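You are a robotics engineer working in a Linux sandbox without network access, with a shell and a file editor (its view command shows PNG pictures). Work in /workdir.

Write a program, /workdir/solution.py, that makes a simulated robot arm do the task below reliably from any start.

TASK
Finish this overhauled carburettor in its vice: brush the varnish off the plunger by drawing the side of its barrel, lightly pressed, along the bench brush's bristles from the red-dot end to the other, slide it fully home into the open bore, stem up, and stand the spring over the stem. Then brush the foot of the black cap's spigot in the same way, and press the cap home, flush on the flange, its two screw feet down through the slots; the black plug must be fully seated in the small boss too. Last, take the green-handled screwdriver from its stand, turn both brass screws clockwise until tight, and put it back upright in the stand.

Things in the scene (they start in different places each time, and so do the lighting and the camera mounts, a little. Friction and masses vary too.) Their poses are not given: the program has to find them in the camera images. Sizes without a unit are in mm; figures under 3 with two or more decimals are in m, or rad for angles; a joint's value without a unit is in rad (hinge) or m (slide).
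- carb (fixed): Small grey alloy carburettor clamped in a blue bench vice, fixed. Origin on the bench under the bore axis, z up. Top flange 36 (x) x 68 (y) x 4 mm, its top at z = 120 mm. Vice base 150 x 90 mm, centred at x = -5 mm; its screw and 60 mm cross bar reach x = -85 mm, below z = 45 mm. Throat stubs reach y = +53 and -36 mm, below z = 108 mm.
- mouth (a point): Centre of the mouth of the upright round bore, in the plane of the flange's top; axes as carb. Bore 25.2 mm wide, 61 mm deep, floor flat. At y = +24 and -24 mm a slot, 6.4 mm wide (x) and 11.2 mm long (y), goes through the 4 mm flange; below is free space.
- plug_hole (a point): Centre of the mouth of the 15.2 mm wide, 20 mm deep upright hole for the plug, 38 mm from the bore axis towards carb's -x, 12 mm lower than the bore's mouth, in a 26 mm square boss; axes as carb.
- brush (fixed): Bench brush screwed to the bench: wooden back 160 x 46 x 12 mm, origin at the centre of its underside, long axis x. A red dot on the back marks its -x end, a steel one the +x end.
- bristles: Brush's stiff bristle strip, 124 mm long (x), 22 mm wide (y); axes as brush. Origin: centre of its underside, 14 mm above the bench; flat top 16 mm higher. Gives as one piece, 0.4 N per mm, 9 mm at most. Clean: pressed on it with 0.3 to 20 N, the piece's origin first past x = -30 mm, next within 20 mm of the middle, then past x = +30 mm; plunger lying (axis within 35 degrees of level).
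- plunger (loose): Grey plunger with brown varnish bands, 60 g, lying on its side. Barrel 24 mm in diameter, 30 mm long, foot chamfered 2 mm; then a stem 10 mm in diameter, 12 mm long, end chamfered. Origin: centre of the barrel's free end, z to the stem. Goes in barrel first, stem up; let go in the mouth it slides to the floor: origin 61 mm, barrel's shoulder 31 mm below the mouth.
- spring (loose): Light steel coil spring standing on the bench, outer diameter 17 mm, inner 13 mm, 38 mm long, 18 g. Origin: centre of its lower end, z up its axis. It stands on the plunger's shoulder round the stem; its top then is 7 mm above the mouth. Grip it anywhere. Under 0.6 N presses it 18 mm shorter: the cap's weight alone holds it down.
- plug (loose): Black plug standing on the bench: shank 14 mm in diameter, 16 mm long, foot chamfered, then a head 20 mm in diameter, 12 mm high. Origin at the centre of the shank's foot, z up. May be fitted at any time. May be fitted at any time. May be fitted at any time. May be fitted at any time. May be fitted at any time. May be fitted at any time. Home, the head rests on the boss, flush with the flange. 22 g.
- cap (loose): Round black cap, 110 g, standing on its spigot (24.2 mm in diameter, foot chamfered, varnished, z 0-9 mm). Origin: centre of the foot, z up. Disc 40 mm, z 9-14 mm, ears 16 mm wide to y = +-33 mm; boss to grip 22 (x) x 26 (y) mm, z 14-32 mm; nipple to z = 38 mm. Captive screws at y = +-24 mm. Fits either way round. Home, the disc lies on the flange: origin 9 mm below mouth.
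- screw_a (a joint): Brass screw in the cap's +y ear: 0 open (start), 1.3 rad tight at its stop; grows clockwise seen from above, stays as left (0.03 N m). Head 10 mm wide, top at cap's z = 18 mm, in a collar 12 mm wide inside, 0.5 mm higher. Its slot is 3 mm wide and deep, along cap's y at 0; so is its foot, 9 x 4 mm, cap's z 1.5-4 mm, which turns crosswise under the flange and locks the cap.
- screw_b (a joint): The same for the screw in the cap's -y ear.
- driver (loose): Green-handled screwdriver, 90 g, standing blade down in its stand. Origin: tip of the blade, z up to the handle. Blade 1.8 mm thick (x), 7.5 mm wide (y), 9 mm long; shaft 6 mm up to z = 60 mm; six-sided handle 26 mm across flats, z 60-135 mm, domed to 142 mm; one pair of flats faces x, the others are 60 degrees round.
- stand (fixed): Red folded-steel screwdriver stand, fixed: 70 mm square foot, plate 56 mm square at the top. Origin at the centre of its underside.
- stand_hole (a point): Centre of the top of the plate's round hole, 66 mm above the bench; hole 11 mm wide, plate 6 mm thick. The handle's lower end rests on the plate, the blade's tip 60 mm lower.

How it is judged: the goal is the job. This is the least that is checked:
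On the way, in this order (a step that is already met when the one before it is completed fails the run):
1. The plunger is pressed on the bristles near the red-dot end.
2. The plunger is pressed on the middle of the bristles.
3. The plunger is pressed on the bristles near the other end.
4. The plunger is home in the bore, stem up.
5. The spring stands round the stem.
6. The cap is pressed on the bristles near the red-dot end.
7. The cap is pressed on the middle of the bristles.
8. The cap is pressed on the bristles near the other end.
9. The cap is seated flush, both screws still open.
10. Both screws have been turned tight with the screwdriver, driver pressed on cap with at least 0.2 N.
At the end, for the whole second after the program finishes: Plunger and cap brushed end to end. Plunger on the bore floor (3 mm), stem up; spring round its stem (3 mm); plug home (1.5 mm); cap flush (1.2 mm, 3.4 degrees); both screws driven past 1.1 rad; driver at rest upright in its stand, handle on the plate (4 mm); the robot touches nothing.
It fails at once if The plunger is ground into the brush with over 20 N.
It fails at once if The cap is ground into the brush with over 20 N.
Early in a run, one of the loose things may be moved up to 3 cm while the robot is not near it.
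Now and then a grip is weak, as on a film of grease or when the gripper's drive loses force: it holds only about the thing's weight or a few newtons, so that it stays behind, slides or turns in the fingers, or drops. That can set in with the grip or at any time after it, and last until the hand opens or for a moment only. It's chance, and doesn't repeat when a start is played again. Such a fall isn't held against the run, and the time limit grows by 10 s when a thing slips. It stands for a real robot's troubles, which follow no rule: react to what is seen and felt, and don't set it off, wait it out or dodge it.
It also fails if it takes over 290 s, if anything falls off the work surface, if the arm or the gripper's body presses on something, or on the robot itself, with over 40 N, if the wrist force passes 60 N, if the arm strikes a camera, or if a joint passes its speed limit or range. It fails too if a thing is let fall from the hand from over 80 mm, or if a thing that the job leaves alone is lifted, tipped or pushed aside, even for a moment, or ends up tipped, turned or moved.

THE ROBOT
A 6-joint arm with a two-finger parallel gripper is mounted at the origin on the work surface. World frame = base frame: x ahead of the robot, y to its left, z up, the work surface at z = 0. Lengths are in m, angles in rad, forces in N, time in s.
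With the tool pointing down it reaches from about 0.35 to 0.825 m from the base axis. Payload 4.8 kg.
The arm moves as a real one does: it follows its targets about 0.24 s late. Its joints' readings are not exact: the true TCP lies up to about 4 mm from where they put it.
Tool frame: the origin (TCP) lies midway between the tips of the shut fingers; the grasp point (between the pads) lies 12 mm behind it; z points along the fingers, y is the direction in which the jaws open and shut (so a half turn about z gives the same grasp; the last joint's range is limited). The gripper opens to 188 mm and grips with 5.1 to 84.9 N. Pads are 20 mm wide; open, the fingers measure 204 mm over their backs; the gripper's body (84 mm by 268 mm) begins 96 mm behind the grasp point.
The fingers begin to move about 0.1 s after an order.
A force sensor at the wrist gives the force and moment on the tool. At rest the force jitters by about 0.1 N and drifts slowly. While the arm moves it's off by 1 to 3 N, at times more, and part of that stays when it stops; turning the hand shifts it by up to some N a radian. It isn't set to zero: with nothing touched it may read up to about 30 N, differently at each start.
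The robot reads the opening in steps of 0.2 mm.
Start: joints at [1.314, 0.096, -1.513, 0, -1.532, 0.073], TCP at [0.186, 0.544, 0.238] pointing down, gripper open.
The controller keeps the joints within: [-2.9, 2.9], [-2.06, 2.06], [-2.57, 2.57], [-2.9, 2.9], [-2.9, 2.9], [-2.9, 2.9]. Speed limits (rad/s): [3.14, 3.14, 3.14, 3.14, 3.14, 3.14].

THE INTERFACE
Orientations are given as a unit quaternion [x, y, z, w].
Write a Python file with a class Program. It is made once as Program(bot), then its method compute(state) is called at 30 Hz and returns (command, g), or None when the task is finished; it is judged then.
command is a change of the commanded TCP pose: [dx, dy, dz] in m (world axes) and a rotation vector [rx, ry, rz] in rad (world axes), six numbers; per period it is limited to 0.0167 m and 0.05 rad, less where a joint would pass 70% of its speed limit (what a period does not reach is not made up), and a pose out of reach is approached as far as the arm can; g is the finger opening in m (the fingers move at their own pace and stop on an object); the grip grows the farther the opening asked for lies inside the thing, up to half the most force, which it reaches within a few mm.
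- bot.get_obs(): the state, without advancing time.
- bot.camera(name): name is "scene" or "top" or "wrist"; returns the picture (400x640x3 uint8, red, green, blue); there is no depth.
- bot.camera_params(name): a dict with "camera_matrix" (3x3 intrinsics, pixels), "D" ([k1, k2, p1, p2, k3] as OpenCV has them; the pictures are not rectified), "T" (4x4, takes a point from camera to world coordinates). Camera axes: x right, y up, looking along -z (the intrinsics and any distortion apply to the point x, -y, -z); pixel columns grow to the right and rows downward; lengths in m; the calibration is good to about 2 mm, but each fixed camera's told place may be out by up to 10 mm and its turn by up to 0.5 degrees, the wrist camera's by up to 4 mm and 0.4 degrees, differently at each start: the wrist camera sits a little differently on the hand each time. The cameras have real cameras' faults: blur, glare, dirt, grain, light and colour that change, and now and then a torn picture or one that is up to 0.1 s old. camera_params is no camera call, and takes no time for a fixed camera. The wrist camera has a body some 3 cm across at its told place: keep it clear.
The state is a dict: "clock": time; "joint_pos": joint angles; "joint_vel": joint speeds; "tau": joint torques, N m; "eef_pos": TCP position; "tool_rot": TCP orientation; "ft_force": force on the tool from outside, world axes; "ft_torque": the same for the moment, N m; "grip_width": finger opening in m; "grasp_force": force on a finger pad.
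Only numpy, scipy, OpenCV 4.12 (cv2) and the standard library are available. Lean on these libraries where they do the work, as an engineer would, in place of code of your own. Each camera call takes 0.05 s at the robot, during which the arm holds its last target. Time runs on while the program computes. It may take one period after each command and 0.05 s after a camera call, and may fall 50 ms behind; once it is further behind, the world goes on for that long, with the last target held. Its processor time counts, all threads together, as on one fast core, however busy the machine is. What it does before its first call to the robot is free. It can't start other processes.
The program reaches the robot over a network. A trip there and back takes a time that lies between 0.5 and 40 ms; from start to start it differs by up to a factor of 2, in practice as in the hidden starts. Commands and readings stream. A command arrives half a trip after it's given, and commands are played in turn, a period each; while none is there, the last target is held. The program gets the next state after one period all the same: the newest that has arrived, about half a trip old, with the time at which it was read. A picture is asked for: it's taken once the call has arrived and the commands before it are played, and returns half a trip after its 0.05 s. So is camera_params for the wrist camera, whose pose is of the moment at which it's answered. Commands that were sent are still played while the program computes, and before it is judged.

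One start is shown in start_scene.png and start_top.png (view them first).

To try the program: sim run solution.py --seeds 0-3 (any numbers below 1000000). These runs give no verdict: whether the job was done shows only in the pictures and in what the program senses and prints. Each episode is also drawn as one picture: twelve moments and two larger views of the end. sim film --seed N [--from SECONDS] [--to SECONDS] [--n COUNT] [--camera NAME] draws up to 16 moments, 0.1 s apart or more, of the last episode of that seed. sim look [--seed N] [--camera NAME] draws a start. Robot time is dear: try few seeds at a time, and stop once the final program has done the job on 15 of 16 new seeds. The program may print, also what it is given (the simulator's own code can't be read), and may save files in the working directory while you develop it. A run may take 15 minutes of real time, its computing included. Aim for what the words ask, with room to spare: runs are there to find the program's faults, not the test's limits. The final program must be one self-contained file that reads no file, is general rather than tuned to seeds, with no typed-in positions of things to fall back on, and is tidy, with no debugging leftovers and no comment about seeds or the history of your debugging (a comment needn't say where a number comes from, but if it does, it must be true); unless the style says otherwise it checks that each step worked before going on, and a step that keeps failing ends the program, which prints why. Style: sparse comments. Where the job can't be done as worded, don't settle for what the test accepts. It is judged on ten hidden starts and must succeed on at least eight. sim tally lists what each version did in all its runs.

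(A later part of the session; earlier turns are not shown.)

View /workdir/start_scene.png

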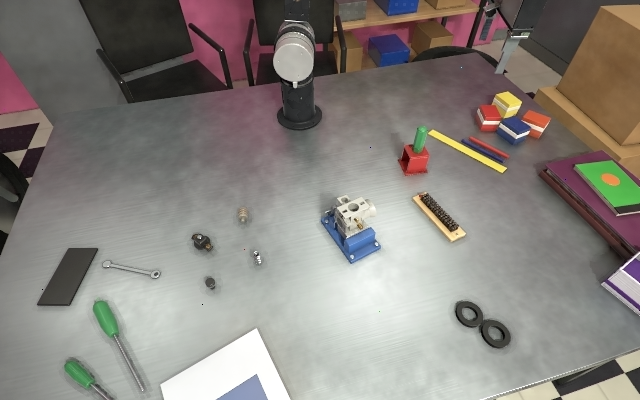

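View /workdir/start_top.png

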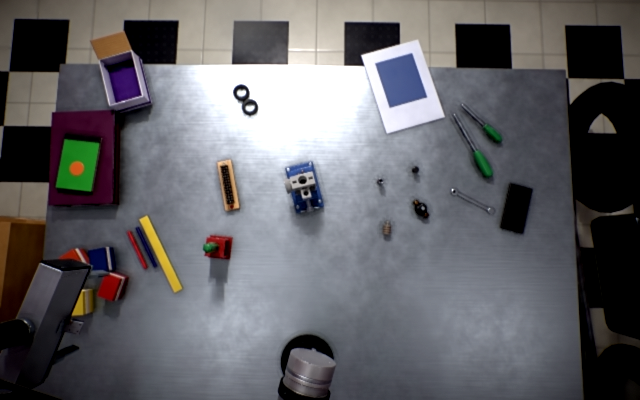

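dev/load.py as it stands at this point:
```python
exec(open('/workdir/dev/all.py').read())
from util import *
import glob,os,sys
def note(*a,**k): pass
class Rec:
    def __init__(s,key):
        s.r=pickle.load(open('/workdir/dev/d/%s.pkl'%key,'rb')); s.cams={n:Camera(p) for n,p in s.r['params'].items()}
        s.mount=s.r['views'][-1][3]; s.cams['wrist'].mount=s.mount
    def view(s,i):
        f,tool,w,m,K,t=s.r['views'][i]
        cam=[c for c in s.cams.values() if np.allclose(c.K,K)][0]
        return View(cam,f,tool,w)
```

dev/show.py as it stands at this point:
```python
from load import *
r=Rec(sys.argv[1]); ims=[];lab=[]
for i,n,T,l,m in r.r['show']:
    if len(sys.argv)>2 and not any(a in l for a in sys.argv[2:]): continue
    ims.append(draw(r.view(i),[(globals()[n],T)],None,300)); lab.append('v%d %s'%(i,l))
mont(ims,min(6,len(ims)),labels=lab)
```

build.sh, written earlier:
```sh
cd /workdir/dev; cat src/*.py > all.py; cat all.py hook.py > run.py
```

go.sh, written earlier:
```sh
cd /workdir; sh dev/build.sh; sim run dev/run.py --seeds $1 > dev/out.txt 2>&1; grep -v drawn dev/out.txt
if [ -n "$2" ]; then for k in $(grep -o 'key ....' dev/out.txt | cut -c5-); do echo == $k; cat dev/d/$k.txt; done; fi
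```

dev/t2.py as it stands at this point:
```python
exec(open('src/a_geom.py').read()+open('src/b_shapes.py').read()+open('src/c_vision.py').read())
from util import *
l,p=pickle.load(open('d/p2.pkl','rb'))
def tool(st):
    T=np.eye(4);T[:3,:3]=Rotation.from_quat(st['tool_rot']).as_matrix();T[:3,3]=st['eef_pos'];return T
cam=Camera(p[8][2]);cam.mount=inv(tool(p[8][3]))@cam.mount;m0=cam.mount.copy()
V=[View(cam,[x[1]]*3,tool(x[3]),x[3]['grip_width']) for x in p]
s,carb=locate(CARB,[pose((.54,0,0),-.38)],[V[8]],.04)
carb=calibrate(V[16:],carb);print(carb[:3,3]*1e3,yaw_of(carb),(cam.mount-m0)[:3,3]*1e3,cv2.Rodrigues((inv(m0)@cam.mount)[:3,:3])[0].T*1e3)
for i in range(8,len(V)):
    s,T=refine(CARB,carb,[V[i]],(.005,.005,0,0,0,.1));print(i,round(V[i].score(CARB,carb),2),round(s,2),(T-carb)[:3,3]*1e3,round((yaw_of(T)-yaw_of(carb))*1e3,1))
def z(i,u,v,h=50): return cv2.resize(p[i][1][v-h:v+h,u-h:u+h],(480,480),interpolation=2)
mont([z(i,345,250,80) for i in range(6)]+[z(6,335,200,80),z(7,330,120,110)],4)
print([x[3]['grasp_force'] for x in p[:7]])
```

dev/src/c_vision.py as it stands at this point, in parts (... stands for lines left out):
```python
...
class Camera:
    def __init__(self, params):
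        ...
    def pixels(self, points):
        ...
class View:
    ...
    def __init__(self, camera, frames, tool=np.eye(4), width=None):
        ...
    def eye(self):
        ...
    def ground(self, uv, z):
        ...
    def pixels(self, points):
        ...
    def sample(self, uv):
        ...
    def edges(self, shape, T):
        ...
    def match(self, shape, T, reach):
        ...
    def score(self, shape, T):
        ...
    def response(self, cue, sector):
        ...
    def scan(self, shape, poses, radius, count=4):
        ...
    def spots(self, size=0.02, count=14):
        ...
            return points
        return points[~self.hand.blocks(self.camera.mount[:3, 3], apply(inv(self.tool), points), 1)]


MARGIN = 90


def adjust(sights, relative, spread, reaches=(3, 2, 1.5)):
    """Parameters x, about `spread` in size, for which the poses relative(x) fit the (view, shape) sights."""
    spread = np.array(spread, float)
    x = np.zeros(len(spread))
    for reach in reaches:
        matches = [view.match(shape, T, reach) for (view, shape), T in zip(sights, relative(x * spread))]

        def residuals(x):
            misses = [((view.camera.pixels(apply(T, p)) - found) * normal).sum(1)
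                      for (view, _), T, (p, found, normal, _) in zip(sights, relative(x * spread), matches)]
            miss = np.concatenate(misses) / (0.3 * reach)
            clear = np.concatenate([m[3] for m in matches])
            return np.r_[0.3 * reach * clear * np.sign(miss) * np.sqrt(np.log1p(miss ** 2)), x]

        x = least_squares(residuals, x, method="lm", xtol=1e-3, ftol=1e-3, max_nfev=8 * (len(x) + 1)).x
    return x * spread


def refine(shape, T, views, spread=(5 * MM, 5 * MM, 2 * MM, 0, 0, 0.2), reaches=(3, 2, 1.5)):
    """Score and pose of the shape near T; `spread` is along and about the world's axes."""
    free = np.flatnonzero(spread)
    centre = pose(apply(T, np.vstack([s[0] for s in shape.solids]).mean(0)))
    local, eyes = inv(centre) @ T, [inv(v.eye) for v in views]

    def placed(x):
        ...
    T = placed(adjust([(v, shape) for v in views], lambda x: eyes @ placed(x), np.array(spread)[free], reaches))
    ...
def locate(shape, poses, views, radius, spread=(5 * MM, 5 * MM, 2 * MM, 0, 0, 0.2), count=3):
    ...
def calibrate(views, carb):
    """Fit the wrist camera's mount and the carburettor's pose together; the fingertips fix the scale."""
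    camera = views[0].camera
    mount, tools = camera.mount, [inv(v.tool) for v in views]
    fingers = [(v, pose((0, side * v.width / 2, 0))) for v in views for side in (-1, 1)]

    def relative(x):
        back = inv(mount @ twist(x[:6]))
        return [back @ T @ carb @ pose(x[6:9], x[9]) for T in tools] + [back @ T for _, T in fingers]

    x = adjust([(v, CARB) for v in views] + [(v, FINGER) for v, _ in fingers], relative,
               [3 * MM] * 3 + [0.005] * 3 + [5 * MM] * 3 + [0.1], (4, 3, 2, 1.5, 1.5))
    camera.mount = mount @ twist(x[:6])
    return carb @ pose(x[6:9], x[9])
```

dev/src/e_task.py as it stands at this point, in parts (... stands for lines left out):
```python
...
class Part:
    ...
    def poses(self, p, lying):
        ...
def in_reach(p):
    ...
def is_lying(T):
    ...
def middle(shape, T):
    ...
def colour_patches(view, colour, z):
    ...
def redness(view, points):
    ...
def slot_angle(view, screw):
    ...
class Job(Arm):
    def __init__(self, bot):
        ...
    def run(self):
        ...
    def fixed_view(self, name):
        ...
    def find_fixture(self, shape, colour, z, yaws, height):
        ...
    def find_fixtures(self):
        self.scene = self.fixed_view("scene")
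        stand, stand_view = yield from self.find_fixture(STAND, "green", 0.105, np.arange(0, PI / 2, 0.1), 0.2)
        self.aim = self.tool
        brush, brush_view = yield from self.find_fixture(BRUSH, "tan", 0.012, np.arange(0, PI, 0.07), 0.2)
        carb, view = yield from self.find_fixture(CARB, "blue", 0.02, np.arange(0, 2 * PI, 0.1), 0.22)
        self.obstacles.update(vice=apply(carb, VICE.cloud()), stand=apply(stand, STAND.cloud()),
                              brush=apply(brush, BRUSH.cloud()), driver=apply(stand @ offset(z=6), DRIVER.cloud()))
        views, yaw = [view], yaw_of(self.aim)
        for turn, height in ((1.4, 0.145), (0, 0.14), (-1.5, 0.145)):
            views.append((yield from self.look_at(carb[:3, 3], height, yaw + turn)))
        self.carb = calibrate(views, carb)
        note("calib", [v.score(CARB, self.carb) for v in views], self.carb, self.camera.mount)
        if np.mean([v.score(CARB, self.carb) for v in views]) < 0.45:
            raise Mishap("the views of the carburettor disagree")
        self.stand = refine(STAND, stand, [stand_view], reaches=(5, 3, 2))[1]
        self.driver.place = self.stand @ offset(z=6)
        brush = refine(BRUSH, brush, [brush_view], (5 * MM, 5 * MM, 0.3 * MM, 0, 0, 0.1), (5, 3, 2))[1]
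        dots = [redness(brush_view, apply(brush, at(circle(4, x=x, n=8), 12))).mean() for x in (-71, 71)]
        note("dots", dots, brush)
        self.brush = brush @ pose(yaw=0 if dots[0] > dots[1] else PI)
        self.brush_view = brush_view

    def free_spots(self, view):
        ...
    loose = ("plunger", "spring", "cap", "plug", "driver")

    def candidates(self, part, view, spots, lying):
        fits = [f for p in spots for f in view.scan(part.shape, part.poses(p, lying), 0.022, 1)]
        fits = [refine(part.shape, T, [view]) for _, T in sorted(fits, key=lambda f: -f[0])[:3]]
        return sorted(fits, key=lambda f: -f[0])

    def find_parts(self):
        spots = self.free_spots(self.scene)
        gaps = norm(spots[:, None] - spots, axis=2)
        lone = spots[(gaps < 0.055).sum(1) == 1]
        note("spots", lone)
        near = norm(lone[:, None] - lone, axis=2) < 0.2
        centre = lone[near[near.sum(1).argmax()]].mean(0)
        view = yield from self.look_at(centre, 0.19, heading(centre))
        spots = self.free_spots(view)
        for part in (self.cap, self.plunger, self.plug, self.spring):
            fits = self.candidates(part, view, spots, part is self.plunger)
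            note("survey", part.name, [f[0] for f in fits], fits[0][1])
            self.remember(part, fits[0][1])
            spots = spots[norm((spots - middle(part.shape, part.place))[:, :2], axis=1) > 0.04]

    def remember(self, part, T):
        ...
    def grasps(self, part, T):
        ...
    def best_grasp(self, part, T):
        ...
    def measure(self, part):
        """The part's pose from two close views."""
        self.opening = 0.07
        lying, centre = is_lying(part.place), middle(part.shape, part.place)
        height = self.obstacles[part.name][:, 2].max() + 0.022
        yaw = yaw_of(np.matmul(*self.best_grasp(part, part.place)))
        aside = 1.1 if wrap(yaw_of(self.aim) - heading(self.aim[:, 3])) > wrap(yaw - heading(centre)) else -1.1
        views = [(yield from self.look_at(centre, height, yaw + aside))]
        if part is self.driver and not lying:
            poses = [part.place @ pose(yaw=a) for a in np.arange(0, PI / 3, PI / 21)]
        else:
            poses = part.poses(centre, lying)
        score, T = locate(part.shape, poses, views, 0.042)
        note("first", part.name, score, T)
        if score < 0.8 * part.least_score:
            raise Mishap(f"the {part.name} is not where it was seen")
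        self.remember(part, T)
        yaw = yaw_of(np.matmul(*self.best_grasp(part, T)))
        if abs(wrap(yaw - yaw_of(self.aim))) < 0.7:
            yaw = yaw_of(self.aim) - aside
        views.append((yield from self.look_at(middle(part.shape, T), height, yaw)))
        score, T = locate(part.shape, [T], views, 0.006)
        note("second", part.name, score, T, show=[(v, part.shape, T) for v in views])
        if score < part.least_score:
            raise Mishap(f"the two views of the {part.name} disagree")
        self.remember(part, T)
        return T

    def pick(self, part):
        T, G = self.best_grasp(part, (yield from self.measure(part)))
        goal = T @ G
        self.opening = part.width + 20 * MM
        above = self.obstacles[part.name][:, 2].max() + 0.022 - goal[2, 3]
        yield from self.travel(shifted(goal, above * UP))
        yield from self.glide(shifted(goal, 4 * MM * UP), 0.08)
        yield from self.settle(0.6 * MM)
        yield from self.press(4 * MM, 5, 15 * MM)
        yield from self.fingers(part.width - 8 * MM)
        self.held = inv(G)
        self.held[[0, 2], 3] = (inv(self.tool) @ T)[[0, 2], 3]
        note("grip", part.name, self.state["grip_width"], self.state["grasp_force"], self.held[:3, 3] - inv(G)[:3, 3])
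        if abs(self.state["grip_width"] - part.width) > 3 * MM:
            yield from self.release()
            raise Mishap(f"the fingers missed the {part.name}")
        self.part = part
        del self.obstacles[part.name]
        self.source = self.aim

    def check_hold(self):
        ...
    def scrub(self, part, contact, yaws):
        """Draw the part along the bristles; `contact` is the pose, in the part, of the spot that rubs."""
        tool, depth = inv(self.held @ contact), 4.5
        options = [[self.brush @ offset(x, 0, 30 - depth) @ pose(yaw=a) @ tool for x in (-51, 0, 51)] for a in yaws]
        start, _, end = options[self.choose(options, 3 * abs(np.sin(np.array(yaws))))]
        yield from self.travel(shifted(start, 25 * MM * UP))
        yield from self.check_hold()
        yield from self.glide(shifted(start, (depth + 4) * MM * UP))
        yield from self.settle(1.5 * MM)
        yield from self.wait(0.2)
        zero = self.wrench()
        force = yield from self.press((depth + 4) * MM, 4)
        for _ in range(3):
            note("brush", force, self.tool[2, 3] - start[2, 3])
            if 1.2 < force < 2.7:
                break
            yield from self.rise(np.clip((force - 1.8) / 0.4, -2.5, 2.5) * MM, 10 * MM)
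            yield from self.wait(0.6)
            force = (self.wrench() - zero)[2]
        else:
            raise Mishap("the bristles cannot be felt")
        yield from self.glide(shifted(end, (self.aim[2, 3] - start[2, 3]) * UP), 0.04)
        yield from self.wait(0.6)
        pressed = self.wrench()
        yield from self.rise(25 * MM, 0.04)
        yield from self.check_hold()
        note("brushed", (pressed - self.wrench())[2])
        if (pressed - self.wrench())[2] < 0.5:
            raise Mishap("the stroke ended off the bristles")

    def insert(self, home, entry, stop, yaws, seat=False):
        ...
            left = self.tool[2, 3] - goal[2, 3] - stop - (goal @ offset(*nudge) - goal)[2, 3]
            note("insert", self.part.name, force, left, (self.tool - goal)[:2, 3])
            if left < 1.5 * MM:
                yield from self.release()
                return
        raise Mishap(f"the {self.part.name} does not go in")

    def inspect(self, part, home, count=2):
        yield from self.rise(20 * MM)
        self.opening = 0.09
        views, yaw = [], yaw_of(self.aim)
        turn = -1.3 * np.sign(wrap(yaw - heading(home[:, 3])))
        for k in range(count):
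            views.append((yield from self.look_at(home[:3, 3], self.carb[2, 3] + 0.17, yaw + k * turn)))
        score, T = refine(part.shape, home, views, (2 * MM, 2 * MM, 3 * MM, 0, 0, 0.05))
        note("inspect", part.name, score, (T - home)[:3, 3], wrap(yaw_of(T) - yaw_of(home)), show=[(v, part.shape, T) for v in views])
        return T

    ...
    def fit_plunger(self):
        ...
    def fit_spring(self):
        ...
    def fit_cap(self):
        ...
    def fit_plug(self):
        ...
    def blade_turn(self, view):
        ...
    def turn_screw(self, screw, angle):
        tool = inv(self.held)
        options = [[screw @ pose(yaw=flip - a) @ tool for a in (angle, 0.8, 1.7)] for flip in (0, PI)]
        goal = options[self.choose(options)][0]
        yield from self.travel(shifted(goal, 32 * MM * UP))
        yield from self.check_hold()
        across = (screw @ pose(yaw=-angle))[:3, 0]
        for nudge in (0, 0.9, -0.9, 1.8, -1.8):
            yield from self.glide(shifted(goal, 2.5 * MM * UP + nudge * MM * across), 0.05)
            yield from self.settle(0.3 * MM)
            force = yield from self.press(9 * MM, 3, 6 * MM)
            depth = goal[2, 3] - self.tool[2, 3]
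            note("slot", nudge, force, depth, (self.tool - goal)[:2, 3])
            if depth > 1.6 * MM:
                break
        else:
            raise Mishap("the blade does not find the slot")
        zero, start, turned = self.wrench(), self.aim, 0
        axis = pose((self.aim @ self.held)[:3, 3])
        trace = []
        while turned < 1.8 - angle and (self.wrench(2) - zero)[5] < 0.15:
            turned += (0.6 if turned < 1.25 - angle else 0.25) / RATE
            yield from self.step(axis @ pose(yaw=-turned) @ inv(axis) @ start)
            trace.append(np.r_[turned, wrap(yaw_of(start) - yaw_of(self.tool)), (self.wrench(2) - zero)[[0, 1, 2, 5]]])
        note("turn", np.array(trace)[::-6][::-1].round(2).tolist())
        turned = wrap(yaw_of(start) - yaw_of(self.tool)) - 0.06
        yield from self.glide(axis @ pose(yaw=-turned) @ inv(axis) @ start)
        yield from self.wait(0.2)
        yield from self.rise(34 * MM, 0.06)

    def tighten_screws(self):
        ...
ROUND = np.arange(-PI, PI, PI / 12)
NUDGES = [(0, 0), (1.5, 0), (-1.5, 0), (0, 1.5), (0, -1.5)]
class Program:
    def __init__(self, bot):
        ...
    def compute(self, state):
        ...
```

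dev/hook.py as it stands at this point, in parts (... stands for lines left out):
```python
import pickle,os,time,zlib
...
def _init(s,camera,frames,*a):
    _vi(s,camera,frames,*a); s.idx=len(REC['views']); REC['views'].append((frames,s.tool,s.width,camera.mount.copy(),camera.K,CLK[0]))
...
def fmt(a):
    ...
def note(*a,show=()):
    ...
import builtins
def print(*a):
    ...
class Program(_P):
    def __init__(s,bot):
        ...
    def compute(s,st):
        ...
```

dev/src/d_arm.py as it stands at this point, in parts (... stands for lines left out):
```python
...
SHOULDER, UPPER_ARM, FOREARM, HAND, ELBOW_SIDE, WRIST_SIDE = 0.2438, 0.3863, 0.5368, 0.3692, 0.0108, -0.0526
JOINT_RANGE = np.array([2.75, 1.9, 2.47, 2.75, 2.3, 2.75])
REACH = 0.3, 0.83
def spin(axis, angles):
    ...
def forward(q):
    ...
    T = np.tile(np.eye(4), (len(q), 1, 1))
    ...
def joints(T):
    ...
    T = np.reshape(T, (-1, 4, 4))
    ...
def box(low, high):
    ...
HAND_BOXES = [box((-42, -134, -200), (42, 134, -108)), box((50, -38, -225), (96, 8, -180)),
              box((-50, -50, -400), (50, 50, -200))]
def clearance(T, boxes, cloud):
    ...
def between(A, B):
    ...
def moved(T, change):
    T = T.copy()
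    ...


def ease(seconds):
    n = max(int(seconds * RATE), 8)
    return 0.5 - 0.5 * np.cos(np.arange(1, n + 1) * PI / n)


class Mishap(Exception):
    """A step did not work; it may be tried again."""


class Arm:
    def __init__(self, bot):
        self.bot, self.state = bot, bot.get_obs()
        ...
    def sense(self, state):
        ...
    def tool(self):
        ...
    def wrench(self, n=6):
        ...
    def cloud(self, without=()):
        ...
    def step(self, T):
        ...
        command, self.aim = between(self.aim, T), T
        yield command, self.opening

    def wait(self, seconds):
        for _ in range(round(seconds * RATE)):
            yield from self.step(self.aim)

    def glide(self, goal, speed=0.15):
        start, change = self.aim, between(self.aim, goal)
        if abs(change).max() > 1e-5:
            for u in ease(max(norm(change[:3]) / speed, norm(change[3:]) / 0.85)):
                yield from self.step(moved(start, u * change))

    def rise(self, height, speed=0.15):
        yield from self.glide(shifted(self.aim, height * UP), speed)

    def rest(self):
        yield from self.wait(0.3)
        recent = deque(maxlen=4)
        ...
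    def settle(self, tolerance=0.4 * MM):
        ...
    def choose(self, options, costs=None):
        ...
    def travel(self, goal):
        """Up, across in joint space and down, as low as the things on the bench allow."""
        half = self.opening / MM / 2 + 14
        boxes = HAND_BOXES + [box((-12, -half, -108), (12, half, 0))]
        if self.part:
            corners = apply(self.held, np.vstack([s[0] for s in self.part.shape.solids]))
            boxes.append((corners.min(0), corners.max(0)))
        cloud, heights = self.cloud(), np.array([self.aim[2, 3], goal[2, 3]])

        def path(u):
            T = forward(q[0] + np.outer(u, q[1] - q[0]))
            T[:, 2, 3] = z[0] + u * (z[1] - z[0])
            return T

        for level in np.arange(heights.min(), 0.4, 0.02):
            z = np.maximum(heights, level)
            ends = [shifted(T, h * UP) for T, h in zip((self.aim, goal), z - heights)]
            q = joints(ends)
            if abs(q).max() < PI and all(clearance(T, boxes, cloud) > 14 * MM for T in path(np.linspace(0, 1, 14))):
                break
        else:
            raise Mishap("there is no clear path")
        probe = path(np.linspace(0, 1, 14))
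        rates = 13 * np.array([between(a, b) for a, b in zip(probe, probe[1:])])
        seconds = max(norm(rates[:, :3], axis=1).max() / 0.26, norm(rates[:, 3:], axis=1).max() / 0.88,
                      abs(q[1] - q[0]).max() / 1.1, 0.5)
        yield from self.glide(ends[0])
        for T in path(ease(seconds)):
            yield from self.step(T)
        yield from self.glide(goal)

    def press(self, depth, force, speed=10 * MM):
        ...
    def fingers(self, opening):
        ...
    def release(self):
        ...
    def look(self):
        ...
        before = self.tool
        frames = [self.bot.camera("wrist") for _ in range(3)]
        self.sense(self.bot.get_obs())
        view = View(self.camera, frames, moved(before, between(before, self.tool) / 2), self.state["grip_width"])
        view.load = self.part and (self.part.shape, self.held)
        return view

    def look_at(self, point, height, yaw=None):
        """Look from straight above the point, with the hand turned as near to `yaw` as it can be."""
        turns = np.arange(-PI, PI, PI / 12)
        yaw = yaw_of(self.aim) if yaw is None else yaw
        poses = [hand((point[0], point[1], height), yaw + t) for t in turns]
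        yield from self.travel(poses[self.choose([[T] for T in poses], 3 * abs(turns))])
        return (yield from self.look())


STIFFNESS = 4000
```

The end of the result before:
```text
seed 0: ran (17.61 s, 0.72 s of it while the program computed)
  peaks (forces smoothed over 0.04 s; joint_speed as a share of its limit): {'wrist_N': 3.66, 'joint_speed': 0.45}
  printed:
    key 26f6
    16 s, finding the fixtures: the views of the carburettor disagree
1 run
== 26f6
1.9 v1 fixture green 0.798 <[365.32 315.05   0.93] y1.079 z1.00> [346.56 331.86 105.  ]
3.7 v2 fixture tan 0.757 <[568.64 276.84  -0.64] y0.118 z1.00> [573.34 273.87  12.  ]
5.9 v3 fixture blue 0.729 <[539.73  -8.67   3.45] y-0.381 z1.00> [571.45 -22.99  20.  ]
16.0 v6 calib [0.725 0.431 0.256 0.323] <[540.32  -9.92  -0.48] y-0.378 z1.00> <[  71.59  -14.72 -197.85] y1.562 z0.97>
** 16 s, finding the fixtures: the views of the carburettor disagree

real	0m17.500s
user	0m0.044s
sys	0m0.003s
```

```bash
cd /workdir/dev; python3 - <<'E'
s=open('src/c_vision.py').read()
s=s.replace("reaches=(3, 2, 1.5)):\n    \"\"\"Parameters","reaches, seeds=None):\n    \"\"\"Parameters")
s=s.replace("""        matches = [view.match(shape, T, reach) for (view, shape), T in zip(sights, relative(x * spread))]
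""","""        matches = [view.match(shape, T, reach) for (view, shape), T in zip(sights, seeds or relative(x * spread))]
        seeds = None
""")
s=s.replace("""    x = adjust([(v, CARB)""","""    seeds = [inv(v.eye) @ locate(CARB, [carb], [v], 0.012, count=2)[1] for v in views]
    x = adjust([(v, CARB)""").replace("(4, 3, 2, 1.5, 1.5))","(10, 4, 3, 2, 1.5), seeds)")
open('src/c_vision.py','w').write(s)
E
sh build.sh; cat > t4.py <<'E'
from load import *
r=Rec('26f6'); m0=r.r['views'][1][3]; r.cams['wrist'].mount=m0
V=[r.view(i) for i in (3,4,5,6)]
c=calibrate(V,pose((.5397,-.00867,.00345),-.381));cam=V[0].camera
print([v.score(CARB,c) for v in V],c[:3,3]*1e3,(cam.mount-m0)[:3,3]*1e3,cv2.Rodrigues((inv(m0)@cam.mount)[:3,:3])[0].T*1e3,[v.score(FINGER,v.tool@offset(y=s*94)) for v in V for s in (-1,1)])
E
python3 t4.py && time sh go.sh 0 v
```

```text
[0.7294656185273942, 0.713564083484301, 0.7694218898617154, 0.7703212358316602] [542.973  -8.599   2.808] [ 1.711 -1.207  1.32 ] [[3.652 3.451 5.643]] [0.9649306907171773, 0.949331465388294, 0.9693382600469848, 0.8962759189746319, 0.8334181882056069, 0.8400910580445942, 0.9518248871243102, 0.9176450419995437]
seed 0: ran (25.16 s, 1.93 s of it while the program computed)
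  peaks (forces smoothed over 0.04 s; joint_speed as a share of its limit): {'wrist_N': 3.66, 'joint_speed': 0.45}
  printed:
    key 26f6
    24 s, the plunger: the plunger is not where it was seen
1 run
== 26f6
1.9 v1 fixture green 0.798 <[365.32 315.05   0.93] y1.079 z1.00> [346.56 331.86 105.  ]
3.7 v2 fixture tan 0.755 <[568.55 276.78  -0.72] y0.118 z1.00> [573.34 273.87  12.  ]
5.9 v3 fixture blue 0.734 <[539.65  -8.72   3.33] y-0.382 z1.00> [571.45 -22.99  20.  ]
16.0 v6 calib [0.741 0.71 0.778 0.773] <[542.98  -8.61   2.8 ] y-0.389 z1.00> <[  74.62  -15.69 -199.94] y-4.707 z0.97>
16.0 v6 dots [0.547 0.219] <[571.75 278.2   -0.81] y0.112 z1.00>
16.0 v6 spots [[ 429.37  529.03   20.  ] [ 284.37  724.21   20.  ] [ 420.04 -604.17   20.  ] [ 456.28  656.41   20.  ] [ 527.97 -227.4    20.  ] [ 803.05  195.57   20.  ] [ 568.94 -568.37   20.  ] [ 401.23 -669.83   20.  ] [ 529.53 -458.84   20.  ] [ 458.96 -372.74   20.  ] [ 720.32 -248.15   20.  ] [ 407.44 -227.95   20.  ] [ 476.51 -577.15   20.  ]]
19.9 v7 survey cap [0.379 0.353 0.186] <[ 736.51 -307.13   -0.25] y0.311 z1.00>
19.9 v7 survey plunger [0.271 0.158 0.152] <[ 470.69 -340.46   12.03] y-1.128 z0.00>
19.9 v7 survey plug [0.438 0.394 0.304] <[ 471.75 -583.08   -0.01] y0.022 z1.00>
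19.9 v7 survey spring [0.439 0.413 0.411] <[ 589.49 -577.93    0.18] y0.039 z1.00>
23.5 v8 first plunger 0.179 <[ 505.62 -361.96   12.6 ] y-3.185 z0.00>
** 24 s, the plunger: the plunger is not where it was seen

real	0m22.975s
user	0m0.030s
sys	0m0.020s
```

```bash
cd /workdir/dev; python3 - <<'E'
s=open('src/e_task.py').read()
a=s.index("        spots = self.free_spots(self.scene)");b=s.index("        view = yield from self.look_at(centre, 0.19")
s=s[:a]+"""        centre = min(self.stations(), key=lambda p: norm(p - self.carb[:2, 3]))
        self.opening = 0.188
"""+s[b:].replace("centre, 0.19","centre, 0.21")
s=s.replace("    def find_parts(self):","""    def stations(self):
        points = [0.57 * np.array([np.cos(a), np.sin(a)]) for a in np.arange(-1.1, 1.2, 0.55)]
        return [p for p in points if norm(self.cloud(self.loose)[:, :2] - p, axis=1).min() > 0.1]

    def find_parts(self):""")
open('src/e_task.py','w').write(s)
E
time sh go.sh 0 v; python3 show.py 26f6
```

```text
seed 0: stopped at 196.48 s: the program stopped with an error, or used up its computing time (196.48 s, 3.71 s of it while the program computed)
  peaks (forces smoothed over 0.04 s; joint_speed as a share of its limit): {'wrist_N': 9.1, 'joint_speed': 0.56}
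  printed:
    Traceback (most recent call last):
      File "/workdir/dev/run.py", line 1060, in compute
        if o is None: pickle.dump(REC,open('/workdir/dev/d/%s.pkl'%s.key,'wb'))
                      ~~~~~~~~~~~^^^^^^^^^^^^^^^^^^^^^^^^^^^^^^^^^^^^^^^^^^^^^^
    OSError: [Errno 27] File too large
    key 26f6
    Done after 196 s.
1 run
== 26f6
1.9 v1 fixture green 0.798 <[365.32 315.05   0.93] y1.079 z1.00> [346.56 331.86 105.  ]
3.7 v2 fixture tan 0.758 <[568.58 276.81  -0.79] y0.118 z1.00> [573.34 273.87  12.  ]
5.8 v3 fixture blue 0.728 <[539.8   -8.66   3.56] y-0.381 z1.00> [571.45 -22.99  20.  ]
16.0 v6 calib [0.731 0.725 0.772 0.776] <[542.97  -8.58   2.83] y-0.389 z1.00> <[  74.7   -15.68 -199.89] y-4.707 z0.97>
16.0 v6 dots [0.545 0.22] <[571.65 278.19  -0.88] y0.113 z1.00>
19.5 v7 survey cap [0.759 0.757 0.294] <[ 607.74 -318.92   -1.98] y-3.409 z1.00>
19.5 v7 survey plunger [0.362 0.264 0.143] <[ 415.47 -224.56   11.48] y-0.335 z0.00>
19.5 v7 survey plug [0.795 0.436 0.402] <[ 547.61 -224.63   -0.14] y-0.063 z1.00>
19.5 v7 survey spring [0.352 0.347 0.296] <[ 467.06 -363.01   -0.16] y-0.046 z1.00>
24.1 v8 first plunger 0.512 <[ 416.55 -225.62   13.45] y-0.335 z0.00>
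25.6 v9 second plunger 0.47 <[ 416.46 -225.47   14.34] y-0.332 z0.00>
31.6 v9 grip plunger 0.0228 42.4 [-0.34  0.    0.32]
36.2 v10 hold plunger 0.248 0.267 [ 0.28 -0.13  0.43] 0.0228 42.4
38.8 v10 brush 3 0.000166
39.7 v10 brush 2.98 0.00052
40.5 v10 brush 1.41 0.0043
44.8 v11 hold plunger 0.228 0.225 [ 0.05 -0.08  0.05] 0.0228 42.4
44.8 v11 brushed 1.64
49.6 v12 hold plunger 0.264 0.275 [-0.03 -0.2   0.17] 0.0228 42.4
49.6 v12 carb 0.719 [0.13 0.68 0.21]
53.7 v12 insert plunger 0.175 5.33e-05 [0.06 0.02]
59.1 v13 inspect plunger 0.137 [ 0.32  0.25 -0.48] 0.000773
64.5 v14 first spring 0.686 <[ 486.08 -358.47   -0.51] y0.113 z1.00>
70.1 v15 second spring 0.575 <[ 485.03 -358.72    1.43] y0.300 z1.00>
73.1 v15 grip spring 0.0158 42.4 [0.05 0.   0.  ]
75.7 v16 hold spring 0.498 0.557 [-0.84  0.04  0.01] 0.0158 42.4
75.7 v16 carb 0.793 [ 0.04 -0.04 -0.19]
78.9 v16 insert spring -0.00224 0.000143 [ 0.19 -0.17]
85.9 v18 inspect spring 0.42 [-0.46 -0.67 -2.47] -0.0914
90.6 v19 first cap 0.674 <[ 609.49 -318.12   -2.12] y-3.409 z1.00>
96.6 v20 second cap 0.551 <[ 607.81 -318.78    2.31] y-3.412 z1.00>
99.9 v20 grip cap 0.0217 42.4 [0.21 0.   0.03]
104.0 v21 hold cap 0.474 0.539 [-0.66  0.08 -0.02] 0.0217 42.4
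106.5 v21 brush 2.9 0.000154
107.4 v21 brush 2.8 0.00014
108.3 v21 brush 1.38 0.0048
112.6 v22 hold cap 0.508 0.585 [-1.03  0.05  0.04] 0.0217 42.4
112.6 v22 brushed 1.54
114.9 v23 hold cap 0.52 0.561 [-0.78  0.08 -0.01] 0.0217 42.4
114.9 v23 carb 0.724 [-0.04  0.09  0.18]
118.9 v23 insert cap 9.28 -0.00111 [ 0.46 -0.21]
125.9 v25 inspect cap 0.622 [ 0.   -0.15 -0.86] -0.00155
129.6 v26 first plug 0.75 <[ 548.66 -224.57    0.36] y0.060 z1.00>
132.7 v27 second plug 0.745 <[ 548.15 -224.8     1.74] y0.076 z1.00>
135.7 v27 grip plug 0.0188 42.5 [-0.16  0.    0.01]
138.9 v28 hold plug 0.401 0.486 [-0.46 -0.03  0.01] 0.0188 42.5
138.9 v28 carb 0.493 [-0.7   0.27 -0.  ]
142.7 v28 insert plug 7.04 -0.00146 [0.26 0.02]
147.7 v29 inspect plug 0.523 [-0.44  0.11  0.42] 0.0058
151.1 v30 first driver 0.867 <[367.6  317.26   6.13] y1.260 z1.00>
154.2 v31 second driver 0.855 <[367.85 317.49   7.34] y1.254 z1.00>
157.9 v31 grip driver 0.026 42.4 [0.13 0.   0.01]
159.4 v32 hold driver 0.681 0.85 [-0.64 -0.11  0.01] 0.026 42.4
160.5 v33 blade [0.037 0.389 0.1]
165.3 v34 hold driver 0.756 0.824 [-0.67 -0.01  0.01] 0.026 42.4
171.1 v34 slot 0 6.05 0.00352 [0.04 0.37]
172.5 v34 turn [[0.04 -0 -0.11 -0.14 0.03 -0] [0.16 0.04 -0.21 0.06 0.29 0.01] [0.28 0.13 -0.66 -0.7 0.15 0.03] [0.4 0.25 -0.57 -0.46 -0.15 0.04] [0.52 0.37 -0.35 -0.85 0.39 0.08] [0.64 0.48 -0.26 -0.96 0.33 0.11] [0.76 0.6 -0.19 -1.46 0.12 0.13] [0.88 0.72 0.42 -0.48 0.1 0.15]]
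174.5 v35 angle 0.338
176.9 v36 hold driver 0.668 0.812 [-0.98  0.01  0.01] 0.026 42.4
180.1 v36 slot 0 6.28 0.00359 [0.15 0.23]
181.5 v36 turn [[0.02 -0 -0 0 -0.03 -0] [0.14 0.03 0.15 0.12 -0.12 0.01] [0.26 0.12 -0.36 -0.42 0.78 0.02] [0.38 0.23 -0.67 -0.26 -0.09 0.05] [0.5 0.35 0.47 -0.94 0.33 0.07] [0.62 0.47 0.27 -0.38 -0.02 0.1] [0.74 0.59 0.64 -0.95 -0.51 0.13] [0.86 0.71 0.41 -1.18 -0.31 0.15]]
183.4 v37 angle 0.0907
188.9 v38 hold driver 0.714 0.841 [-0.48 -0.07  0.01] 0.026 42.4
194.5 v38 stand 9.39 [ 0.18  0.15 -0.06]
196.3 v39 back 0.844 <[368.31 317.48   6.34] y1.254 z1.00>
** Done after 196 s.

real	5m17.821s
user	0m0.032s
sys	0m0.029s
Traceback (most recent call last):
  File "/workdir/dev/show.py", line 2, in <module>
    r=Rec(sys.argv[1]); ims=[];lab=[]
  File "/workdir/dev/load.py", line 7, in __init__
    s.r=pickle.load(open('/workdir/dev/d/%s.pkl'%key,'rb')); s.cams={n:Camera(p) for n,p in s.r['params'].items()}
        ~~~~~~~~~~~^^^^^^^^^^^^^^^^^^^^^^^^^^^^^^^^^^^^^^^^
_pickle.UnpicklingError: pickle data was truncated
```

```bash
cd /workdir; ulimit -f; ls -la dev/d/26f6.pkl; sim film --seed 0 --from 36 --to 190 --n 16 --camera wrist; cd dev; python3 -c "
import pickle,numpy as np
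np.set_printoptions(precision=3,suppress=True,linewidth=200)
l,p=pickle.load(open('d/p2.pkl','rb'))
for k,(st,c,q,g) in enumerate(l):
    if (38<st['clock']<58) and k%12==0: print(round(st['clock'],2),round(st['joint_pos'][5],2),st['ft_force'],st['ft_torque'],st['tau'][5].round(3))
"
```

```text
unlimited
-rw-r--r-- 1 agent agent 67108864 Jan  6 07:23 dev/d/26f6.pkl
picture: /workdir/pics/part_0_0.png
38.17 0.06 [  9.489  14.985 -27.04 ] [ 0.248 -0.263 -0.048] 0.146
38.63 0.03 [  9.003  15.517 -27.501] [ 0.262 -0.278 -0.057] -0.151
39.03 -0.22 [  9.685  15.254 -27.696] [ 0.255 -0.323 -0.096] -0.16
39.43 -0.6 [  8.673  15.726 -26.614] [ 0.282 -0.41  -0.149] -0.15
39.83 -0.88 [  8.967  16.284 -27.194] [ 0.356 -0.482 -0.148] -0.131
40.23 -0.93 [  8.742  16.273 -27.248] [ 0.355 -0.481 -0.17 ] -0.145
40.7 -0.94 [  8.727  16.018 -27.104] [ 0.363 -0.477 -0.175] -0.143
41.1 -1.07 [  8.202  16.147 -26.654] [ 0.374 -0.488 -0.178] -0.153
41.5 -1.41 [  7.795  16.583 -27.803] [ 0.469 -0.524 -0.177] -0.16
41.9 -1.77 [  7.509  15.623 -26.644] [ 0.555 -0.516 -0.159] -0.136
42.3 -1.92 [  7.503  15.748 -27.186] [ 0.571 -0.505 -0.135] -0.14
42.7 -1.94 [  7.431  15.992 -26.924] [ 0.578 -0.506 -0.149] -0.143
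43.17 -1.98 [  7.703  16.52  -27.148] [ 0.602 -0.509 -0.166] -0.157
43.57 -2.28 [  7.435  15.909 -27.479] [ 0.652 -0.467 -0.113] -0.159
43.97 -2.63 [  6.659  15.489 -26.291] [ 0.708 -0.404 -0.037] -0.134
44.37 -2.73 [  6.209  15.374 -27.598] [ 0.731 -0.351 -0.037] -0.148
44.83 -2.74 [  6.513  14.981 -27.026] [ 0.73  -0.37  -0.037] -0.132
45.23 -2.68 [  6.125  14.815 -27.01 ] [ 0.725 -0.383 -0.047] 0.155
45.63 -2.46 [  7.006  15.966 -27.093] [ 0.686 -0.432 -0.079] 0.161
46.03 -2.12 [  7.466  15.477 -27.468] [ 0.641 -0.481 -0.117] 0.152
46.43 -1.72 [  8.124  17.21  -28.072] [ 0.544 -0.508 -0.157] 0.151
46.83 -1.35 [  7.519  16.413 -26.864] [ 0.457 -0.524 -0.18 ] 0.142
47.23 -1.07 [  8.608  16.711 -27.349] [ 0.39  -0.498 -0.17 ] 0.143
47.63 -0.95 [  8.468  16.111 -27.342] [ 0.36  -0.479 -0.161] 0.135
48.03 -0.94 [  8.839  16.004 -27.052] [ 0.353 -0.472 -0.172] 0.137
48.5 -0.92 [  8.494  15.972 -26.763] [ 0.354 -0.473 -0.15 ] 0.159
48.9 -0.7 [  9.041  15.777 -27.127] [ 0.317 -0.437 -0.146] 0.161
49.3 -0.32 [  9.806  16.046 -26.104] [ 0.255 -0.36  -0.109] 0.148
49.7 -0.01 [  9.619  14.737 -26.475] [ 0.254 -0.287 -0.072] 0.135
50.1 0.06 [  9.839  15.295 -27.026] [ 0.255 -0.28  -0.045] 0.148
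50.57 0.06 [  9.735  15.213 -27.036] [ 0.258 -0.271 -0.046] 0.142
50.97 0.18 [  9.239  15.355 -27.283] [ 0.256 -0.254 -0.025] 0.156
51.37 0.52 [ 10.176  14.025 -27.129] [ 0.291 -0.163  0.026] 0.158
51.77 0.89 [  8.86   13.983 -26.899] [ 0.345 -0.098  0.078] 0.145
52.17 1.05 [  9.18   13.759 -27.4  ] [ 0.374 -0.067  0.099] 0.145
52.57 1.06 [  8.944  13.689 -27.538] [ 0.375 -0.059  0.109] 0.143
53.03 1.1 [  8.995  13.673 -26.985] [ 0.387 -0.065  0.112] 0.164
53.43 1.35 [  8.462  13.979 -26.281] [ 0.45  -0.04   0.135] 0.16
53.83 1.73 [  7.664  13.121 -27.365] [ 0.539 -0.037  0.142] 0.153
54.23 2.01 [  7.97   13.38  -26.624] [ 0.601 -0.053  0.141] 0.14
54.63 2.06 [  7.745  13.592 -26.671] [ 0.626 -0.076  0.149] 0.149
55.1 2.07 [  7.485  13.666 -27.405] [ 0.629 -0.058  0.148] 0.153
55.5 2.24 [  7.488  13.398 -26.287] [ 0.657 -0.094  0.142] 0.165
55.9 2.6 [  7.459  14.333 -27.076] [ 0.715 -0.152  0.097] 0.146
56.3 2.75 [  6.702  13.993 -27.818] [ 0.72  -0.186  0.092] 0.139
56.77 2.76 [  6.994  13.926 -26.982] [ 0.72  -0.191  0.079] 0.147
57.17 2.72 [  7.085  14.201 -27.414] [ 0.716 -0.184  0.092] -0.168
57.57 2.52 [  7.311  13.208 -26.268] [ 0.687 -0.135  0.105] -0.155
57.97 2.18 [  7.689  14.162 -27.238] [ 0.652 -0.083  0.151] -0.152
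```

View /workdir/pics/part_0_0.png

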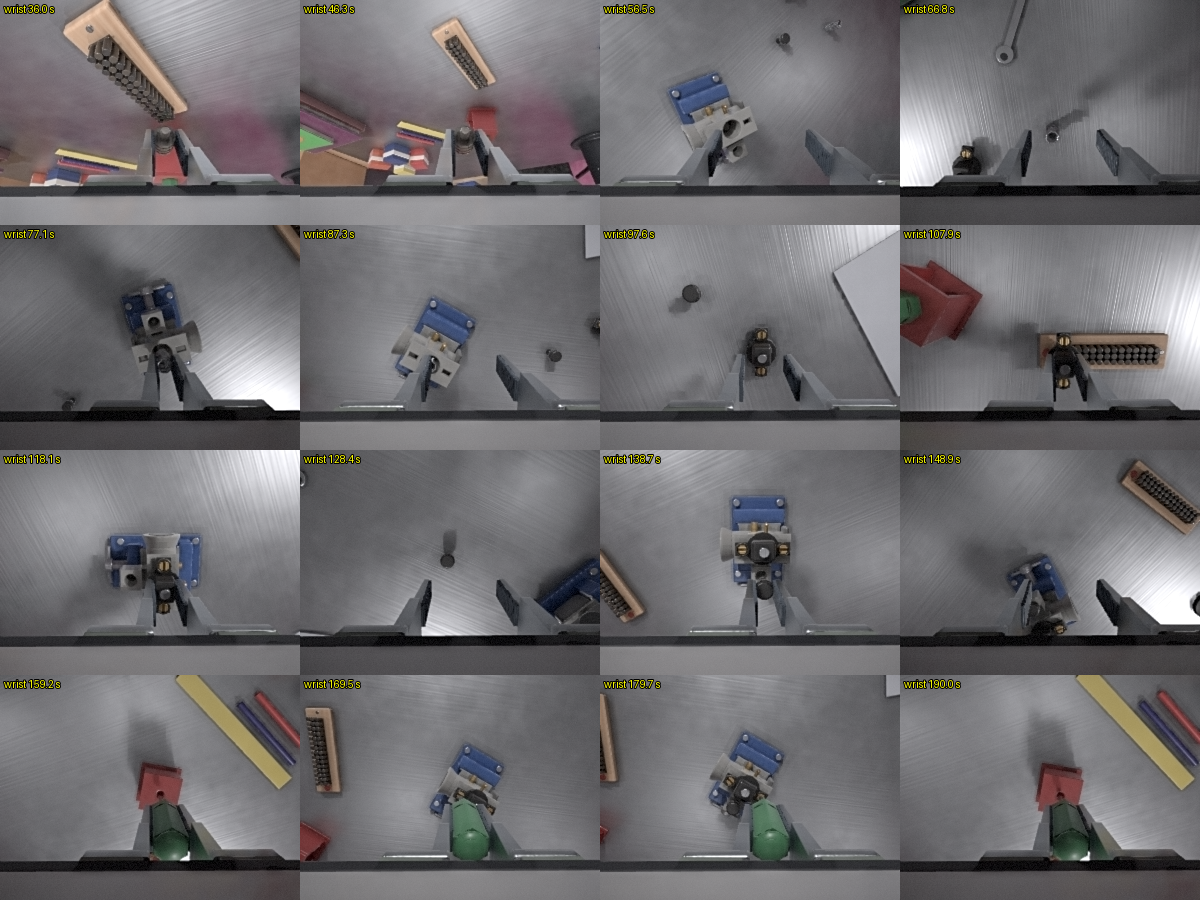

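```bash
cd /workdir/dev; python3 - <<'E'
s=open('hook.py').read()
s=s.replace("REC['views'].append((frames,","REC['views'].append(([np.maximum(np.minimum(*frames[:2]),np.minimum(np.maximum(*frames[:2]),frames[2]))]*3,")
s=s.replace("if o is None: pickle.dump(","""if o is None:
            for k in range(0,len(REC['views']),50): pickle.dump(REC['views'][k:k+50],open('/workdir/dev/d/%s.v%d'%(s.key,k//50),'wb'))
            REC['views']=len(REC['views']); pickle.dump(""")
open('hook.py','w').write(s)
s=open('load.py').read()
s=s.replace("        s.mount=","        s.r['views']=sum([pickle.load(open('/workdir/dev/d/%s.v%d'%(key,k//50),'rb')) for k in range(0,s.r['views'],50)],[])\n        s.mount=")
open('load.py','w').write(s)

s=open('src/d_arm.py').read()
a=s.index("def ease(");b=s.index("class Mishap")
s=s[:a]+'''def ease(seconds, ramp=0.4):
    """Progress per period of a move that would take `seconds` at its top speed."""
    cruise = max(round(seconds * RATE + 0.5), 5)
    speed = np.convolve(np.ones(cruise), np.hanning(min(round(ramp * RATE), cruise + 4) + 2)[1:-1])
    return np.cumsum(speed) / speed.sum()


'''+s[b:]
s=s.replace("def glide(self, goal, speed=0.15)","def glide(self, goal, speed=0.25)").replace("def rise(self, height, speed=0.15)","def rise(self, height, speed=0.25)").replace("norm(change[3:]) / 0.85","norm(change[3:]) / 1.4")
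s=s.replace("max() / 0.26","max() / 0.4").replace("max() / 0.88","max() / 1.4").replace("max() / 1.1, 0.5)","max() / 1.7, 0.25)")
a=s.index("    def look_at(");b=s.index("STIFFNESS = ")
s=s[:a]+'''    def look_at(self, point, height, yaw=None, back=0.0):
        """Look from above the point, the hand turned as near to `yaw` as it can be and `back` behind it."""
        turns = np.arange(-PI, PI, PI / 12)
        yaw = yaw_of(self.aim) if yaw is None else yaw
        poses = [hand((point[0], point[1], height), yaw + t) @ pose((-back, 0, 0)) for t in turns]
        yield from self.travel(poses[self.choose([[T] for T in poses], 3 * abs(turns))])
        return (yield from self.look())


OVERHEAD = 0.073
'''+s[b:]
open('src/d_arm.py','w').write(s)

s=open('src/e_task.py').read()
s=s.replace("""        aside = 1.1 if wrap(yaw_of(self.aim) - heading(self.aim[:, 3])) > wrap(yaw - heading(centre)) else -1.1
        views = [(yield from self.look_at(centre, height, yaw + aside))]""","""        views = [(yield from self.look_at(centre, height, yaw, OVERHEAD))]""")
s=s.replace("""        yaw = yaw_of(np.matmul(*self.best_grasp(part, T)))
        if abs(wrap(yaw - yaw_of(self.aim))) < 0.7:
            yaw = yaw_of(self.aim) - aside
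        views.append((yield from self.look_at(middle(part.shape, T), height, yaw)))""","""        views.append((yield from self.look_at(middle(part.shape, T), height, back=-0.01)))""")
s=s.replace("((1.4, 0.145), (0, 0.14), (-1.5, 0.145))","((1.2, 0.145), (0, 0.14), (-1.2, 0.145))")
s=s.replace("brush = refine(BRUSH, brush, [brush_view], (5 * MM, 5 * MM, 0.3 * MM, 0, 0, 0.1), (5, 3, 2))[1]","""brush[2, 3] = self.carb[2, 3]
        brush = locate(BRUSH, [brush], [brush_view], 0.015, (5 * MM, 5 * MM, 0, 0, 0, 0.1))[1]""")
s=s.replace("""            if 1.2 < force < 2.7:
                break
            yield from self.rise(np.clip((force - 1.8) / 0.4, -2.5, 2.5) * MM, 10 * MM)
            yield from self.wait(0.6)
""","""            level = self.tool[2, 3] + np.clip((force - 1.8) / 0.4, -4, 4) * MM
            yield from self.rise(level - self.aim[2, 3], 15 * MM)
            if 1.0 < force < 3.2:
                break
            yield from self.wait(1)
""")
s=s.replace("""        views, yaw = [], yaw_of(self.aim)
        turn = -1.3 * np.sign(wrap(yaw - heading(home[:, 3])))
        for k in range(count):
            views.append((yield from self.look_at(home[:3, 3], self.carb[2, 3] + 0.17, yaw + k * turn)))""","""        views = []
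        for back in (0, OVERHEAD):
            views.append((yield from self.look_at(home[:3, 3], self.carb[2, 3] + 0.162, back=back)))""").replace("home, count=2","home").replace("home, 1)","home)")
s=s.replace("""        while turned < 1.8 - angle and (self.wrench(2) - zero)[5] < 0.15:
            turned += (0.6 if turned < 1.25 - angle else 0.25) / RATE
""","""        torques = []
        while turned < 1.85 - angle and not (len(torques) > 15 and min(torques[-2:]) > np.median(torques[8:]) + 0.12):
            torques.append(self.state["tau"][5])
            turned += (0.8 if turned < 1.3 - angle else 0.25) / RATE
""").replace("(self.wrench(2) - zero)[[0, 1, 2, 5]]])","(self.wrench(2) - zero)[[0, 1, 2, 5]], torques[-1]])")
s=s.replace("""        turned = wrap(yaw_of(start) - yaw_of(self.tool)) - 0.06""","""        turned = wrap(yaw_of(start) - yaw_of(self.tool)) - 0.08""")
s=s.replace("""        self.source = self.aim
""","""        self.source = self.aim
        yield from self.check_hold()
""")
open('src/e_task.py','w').write(s)
E
time sh go.sh 0-2 v
```

```text
seed 0: ran (69.29 s, 2.58 s of it while the program computed)
  peaks (forces smoothed over 0.04 s; joint_speed as a share of its limit): {'wrist_N': 10.48, 'joint_speed': 0.47}
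  printed:
    key 26f6
    68 s, the plunger: the plunger does not go in
seed 1: ran (46.55 s, 3.13 s of it while the program computed)
  peaks (forces smoothed over 0.04 s; joint_speed as a share of its limit): {'wrist_N': 4.04, 'joint_speed': 0.46}
  printed:
    key ecdf
    45 s, the plunger: there is no clear path
seed 2: ran (72.33 s, 3.8 s of it while the program computed)
  peaks (forces smoothed over 0.04 s; joint_speed as a share of its limit): {'wrist_N': 4.98, 'joint_speed': 0.54}
  printed:
    key a107
    71 s, the spring: the fingers missed the spring
3 run
== 26f6
1.9 v1 fixture green 0.807 <[365.31 315.06   1.01] y1.080 z1.00> [346.56 331.86 105.  ]
3.8 v2 fixture tan 0.76 <[568.69 276.77  -0.46] y0.118 z1.00> [573.34 273.87  12.  ]
6.0 v3 fixture blue 0.726 <[539.79  -8.69   3.58] y-0.381 z1.00> [571.45 -22.99  20.  ]
15.1 v6 calib [0.734 0.744 0.777 0.789] <[543.    -8.63   2.84] y-0.389 z1.00> <[  74.41  -15.79 -199.93] y-4.707 z0.97>
15.1 v6 dots [0.61 0.223] <[571.77 278.65   2.84] y0.113 z1.00>
18.4 v7 survey cap [0.761 0.759 0.292] <[ 607.92 -318.92   -2.02] y-3.409 z1.00>
18.4 v7 survey plunger [0.359 0.186 0.153] <[ 415.62 -224.81   11.49] y-0.331 z0.00>
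18.4 v7 survey plug [0.76 0.459 0.43] <[ 547.73 -224.7    -0.14] y-0.080 z1.00>
18.4 v7 survey spring [0.407 0.405 0.335] <[ 470.85 -363.11    0.03] y0.022 z1.00>
22.6 v8 first plunger 0.483 <[ 417.03 -225.08   10.76] y-0.319 z0.00>
26.2 v9 second plunger 0.453 <[ 416.91 -225.22   15.21] y-0.328 z0.00>
31.0 v9 grip plunger 0.0228 31.8 [-0.22  0.    0.2 ]
31.4 v10 hold plunger 0.143 0.189 [ 0.66 -0.27  0.13] 0.0234 14.6
35.9 v11 hold plunger 0.0996 0.113 [-0.83 -0.09 -0.03] 0.0228 42.5
38.6 v11 brush 3.04 0.000145
44.1 v12 hold plunger 0.105 0.168 [1.36 0.04 0.01] 0.0228 42.4
44.1 v12 brushed 2.18
48.4 v13 hold plunger 0.112 0.184 [ 1.18 -0.04  0.04] 0.0228 42.5
48.4 v13 carb 0.74 [0.1  0.74 0.2 ]
51.3 v13 insert plunger 0.383 0.0029 [0.46 2.13]
57.0 v13 insert plunger 7.83 0.00596 [0.02 0.91]
62.6 v13 insert plunger 10.3 0.00792 [0.58 0.88]
65.3 v13 insert plunger 10.3 0.00716 [-0.9   0.64]
68.0 v13 insert plunger 9.77 0.00792 [ 2.01 -1.24]
** 68 s, the plunger: the plunger does not go in
== ecdf
2.1 v1 fixture green 0.725 <[363.35 263.55  -0.39] y-4.673 z1.00> [368.23 261.34 105.  ]
4.0 v2 fixture tan 0.718 <[542.61 259.96  -0.33] y-0.042 z1.00> [567.1  242.53  12.  ]
6.0 v3 fixture blue 0.823 <[531.98  58.52   3.66] y0.357 z1.00> [562.61  46.11  20.  ]
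15.1 v6 calib [0.818 0.789 0.784 0.776] <[534.43  56.13   3.32] y0.354 z1.00> <[  74.7   -10.22 -200.43] y-4.707 z0.97>
15.1 v6 dots [0.996 0.203] <[546.63 259.02   3.32] y-0.046 z1.00>
18.6 v7 survey cap [0.722 0.722 0.243] <[ 576.86 -216.96   -1.57] y-4.065 z1.00>
18.6 v7 survey plunger [0.339 0.334 0.181] <[ 381.06 -249.11   11.58] y-0.498 z0.00>
18.6 v7 survey plug [0.681 0.529 0.483] <[ 484.46 -358.15   -0.16] y0.105 z1.00>
18.6 v7 survey spring [0.739 0.415 0.321] <[ 591.58 -305.78   -0.29] y0.156 z1.00>
23.3 v8 first plunger 0.494 <[ 382.62 -249.54   12.14] y-0.524 z0.00>
27.0 v9 second plunger 0.408 <[ 381.77 -250.95   14.14] y-0.516 z0.00>
31.9 v9 grip plunger 0.0228 31.8 [-0.22  0.    0.17]
32.3 v10 hold plunger 0.27 0.32 [-0.39 -0.23  0.07] 0.0234 9.05
37.0 v11 hold plunger 0.168 0.22 [ 0.66 -0.04 -0.16] 0.0228 42.4
39.6 v11 brush 2.68 0.000144
45.0 v12 hold plunger 0.191 0.219 [ 0.31  0.03 -0.22] 0.0228 42.5
45.0 v12 brushed 2.14
** 45 s, the plunger: there is no clear path
== a107
1.9 v1 fixture green 0.829 <[352.01 297.44   0.52] y1.221 z1.00> [345.39 309.38 105.  ]
3.8 v2 fixture tan 0.644 <[558.35 268.15  -1.13] y-3.367 z1.00> [569.45 267.94  12.  ]
6.1 v3 fixture blue 0.675 <[515.15  -6.71   1.92] y-0.326 z1.00> [557.17 -15.46  20.  ]
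15.2 v6 calib [0.673 0.696 0.776 0.791] <[518.58  -5.97   2.85] y-0.330 z1.00> <[  75.9   -14.28 -201.55] y1.569 z0.97>
15.2 v6 dots [0.211 0.506] <[561.14 271.47   2.85] y-3.367 z1.00>
18.4 v7 survey cap [0.595 0.593 0.244] <[ 570.32 -181.45   -0.55] y0.919 z1.00>
18.4 v7 survey plunger [0.351 0.196 0.145] <[ 418.23 -217.02   11.81] y-0.593 z0.00>
18.4 v7 survey plug [0.786 0.455 0.397] <[ 589.25 -340.65    0.9 ] y0.044 z1.00>
18.4 v7 survey spring [0.421 0.362 0.306] <[ 527.75 -462.9    -0.14] y-0.141 z1.00>
23.6 v8 first plunger 0.488 <[ 420.27 -218.48   11.48] y-0.593 z0.00>
27.3 v9 second plunger 0.417 <[ 419.86 -218.33   15.13] y-0.597 z0.00>
32.1 v9 grip plunger 0.0228 42.4 [-0.27  0.    0.21]
32.5 v10 hold plunger 0.13 0.167 [ 0.56 -0.11  0.05] 0.0228 42.5
37.0 v11 hold plunger 0.184 0.261 [ 0.85 -0.14  0.37] 0.0228 42.4
39.7 v11 brush 1.88 0.000134
45.0 v12 hold plunger 0.184 0.258 [ 0.74 -0.1   0.16] 0.0228 42.4
45.0 v12 brushed 2.09
49.0 v13 hold plunger 0.217 0.298 [ 0.66 -0.26  0.22] 0.0228 42.4
49.0 v13 carb 0.664 [0.07 0.73 0.18]
52.2 v13 insert plunger -0.00229 -9.32e-06 [0.24 0.62]
60.7 v15 inspect plunger 0.286 [0.31 0.72 1.35] 0.00534
63.6 v16 first spring 0.415 <[ 528.59 -461.29   -0.35] y0.270 z1.00>
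67.2 v17 second spring 0.333 <[ 524.69 -461.57   -0.25] y0.270 z1.00>
70.7 v17 grip spring 0.00928 0 [ 0.2   0.   -0.04]
** 71 s, the spring: the fingers missed the spring

real	1m58.679s
user	0m0.056s
sys	0m0.029s
```

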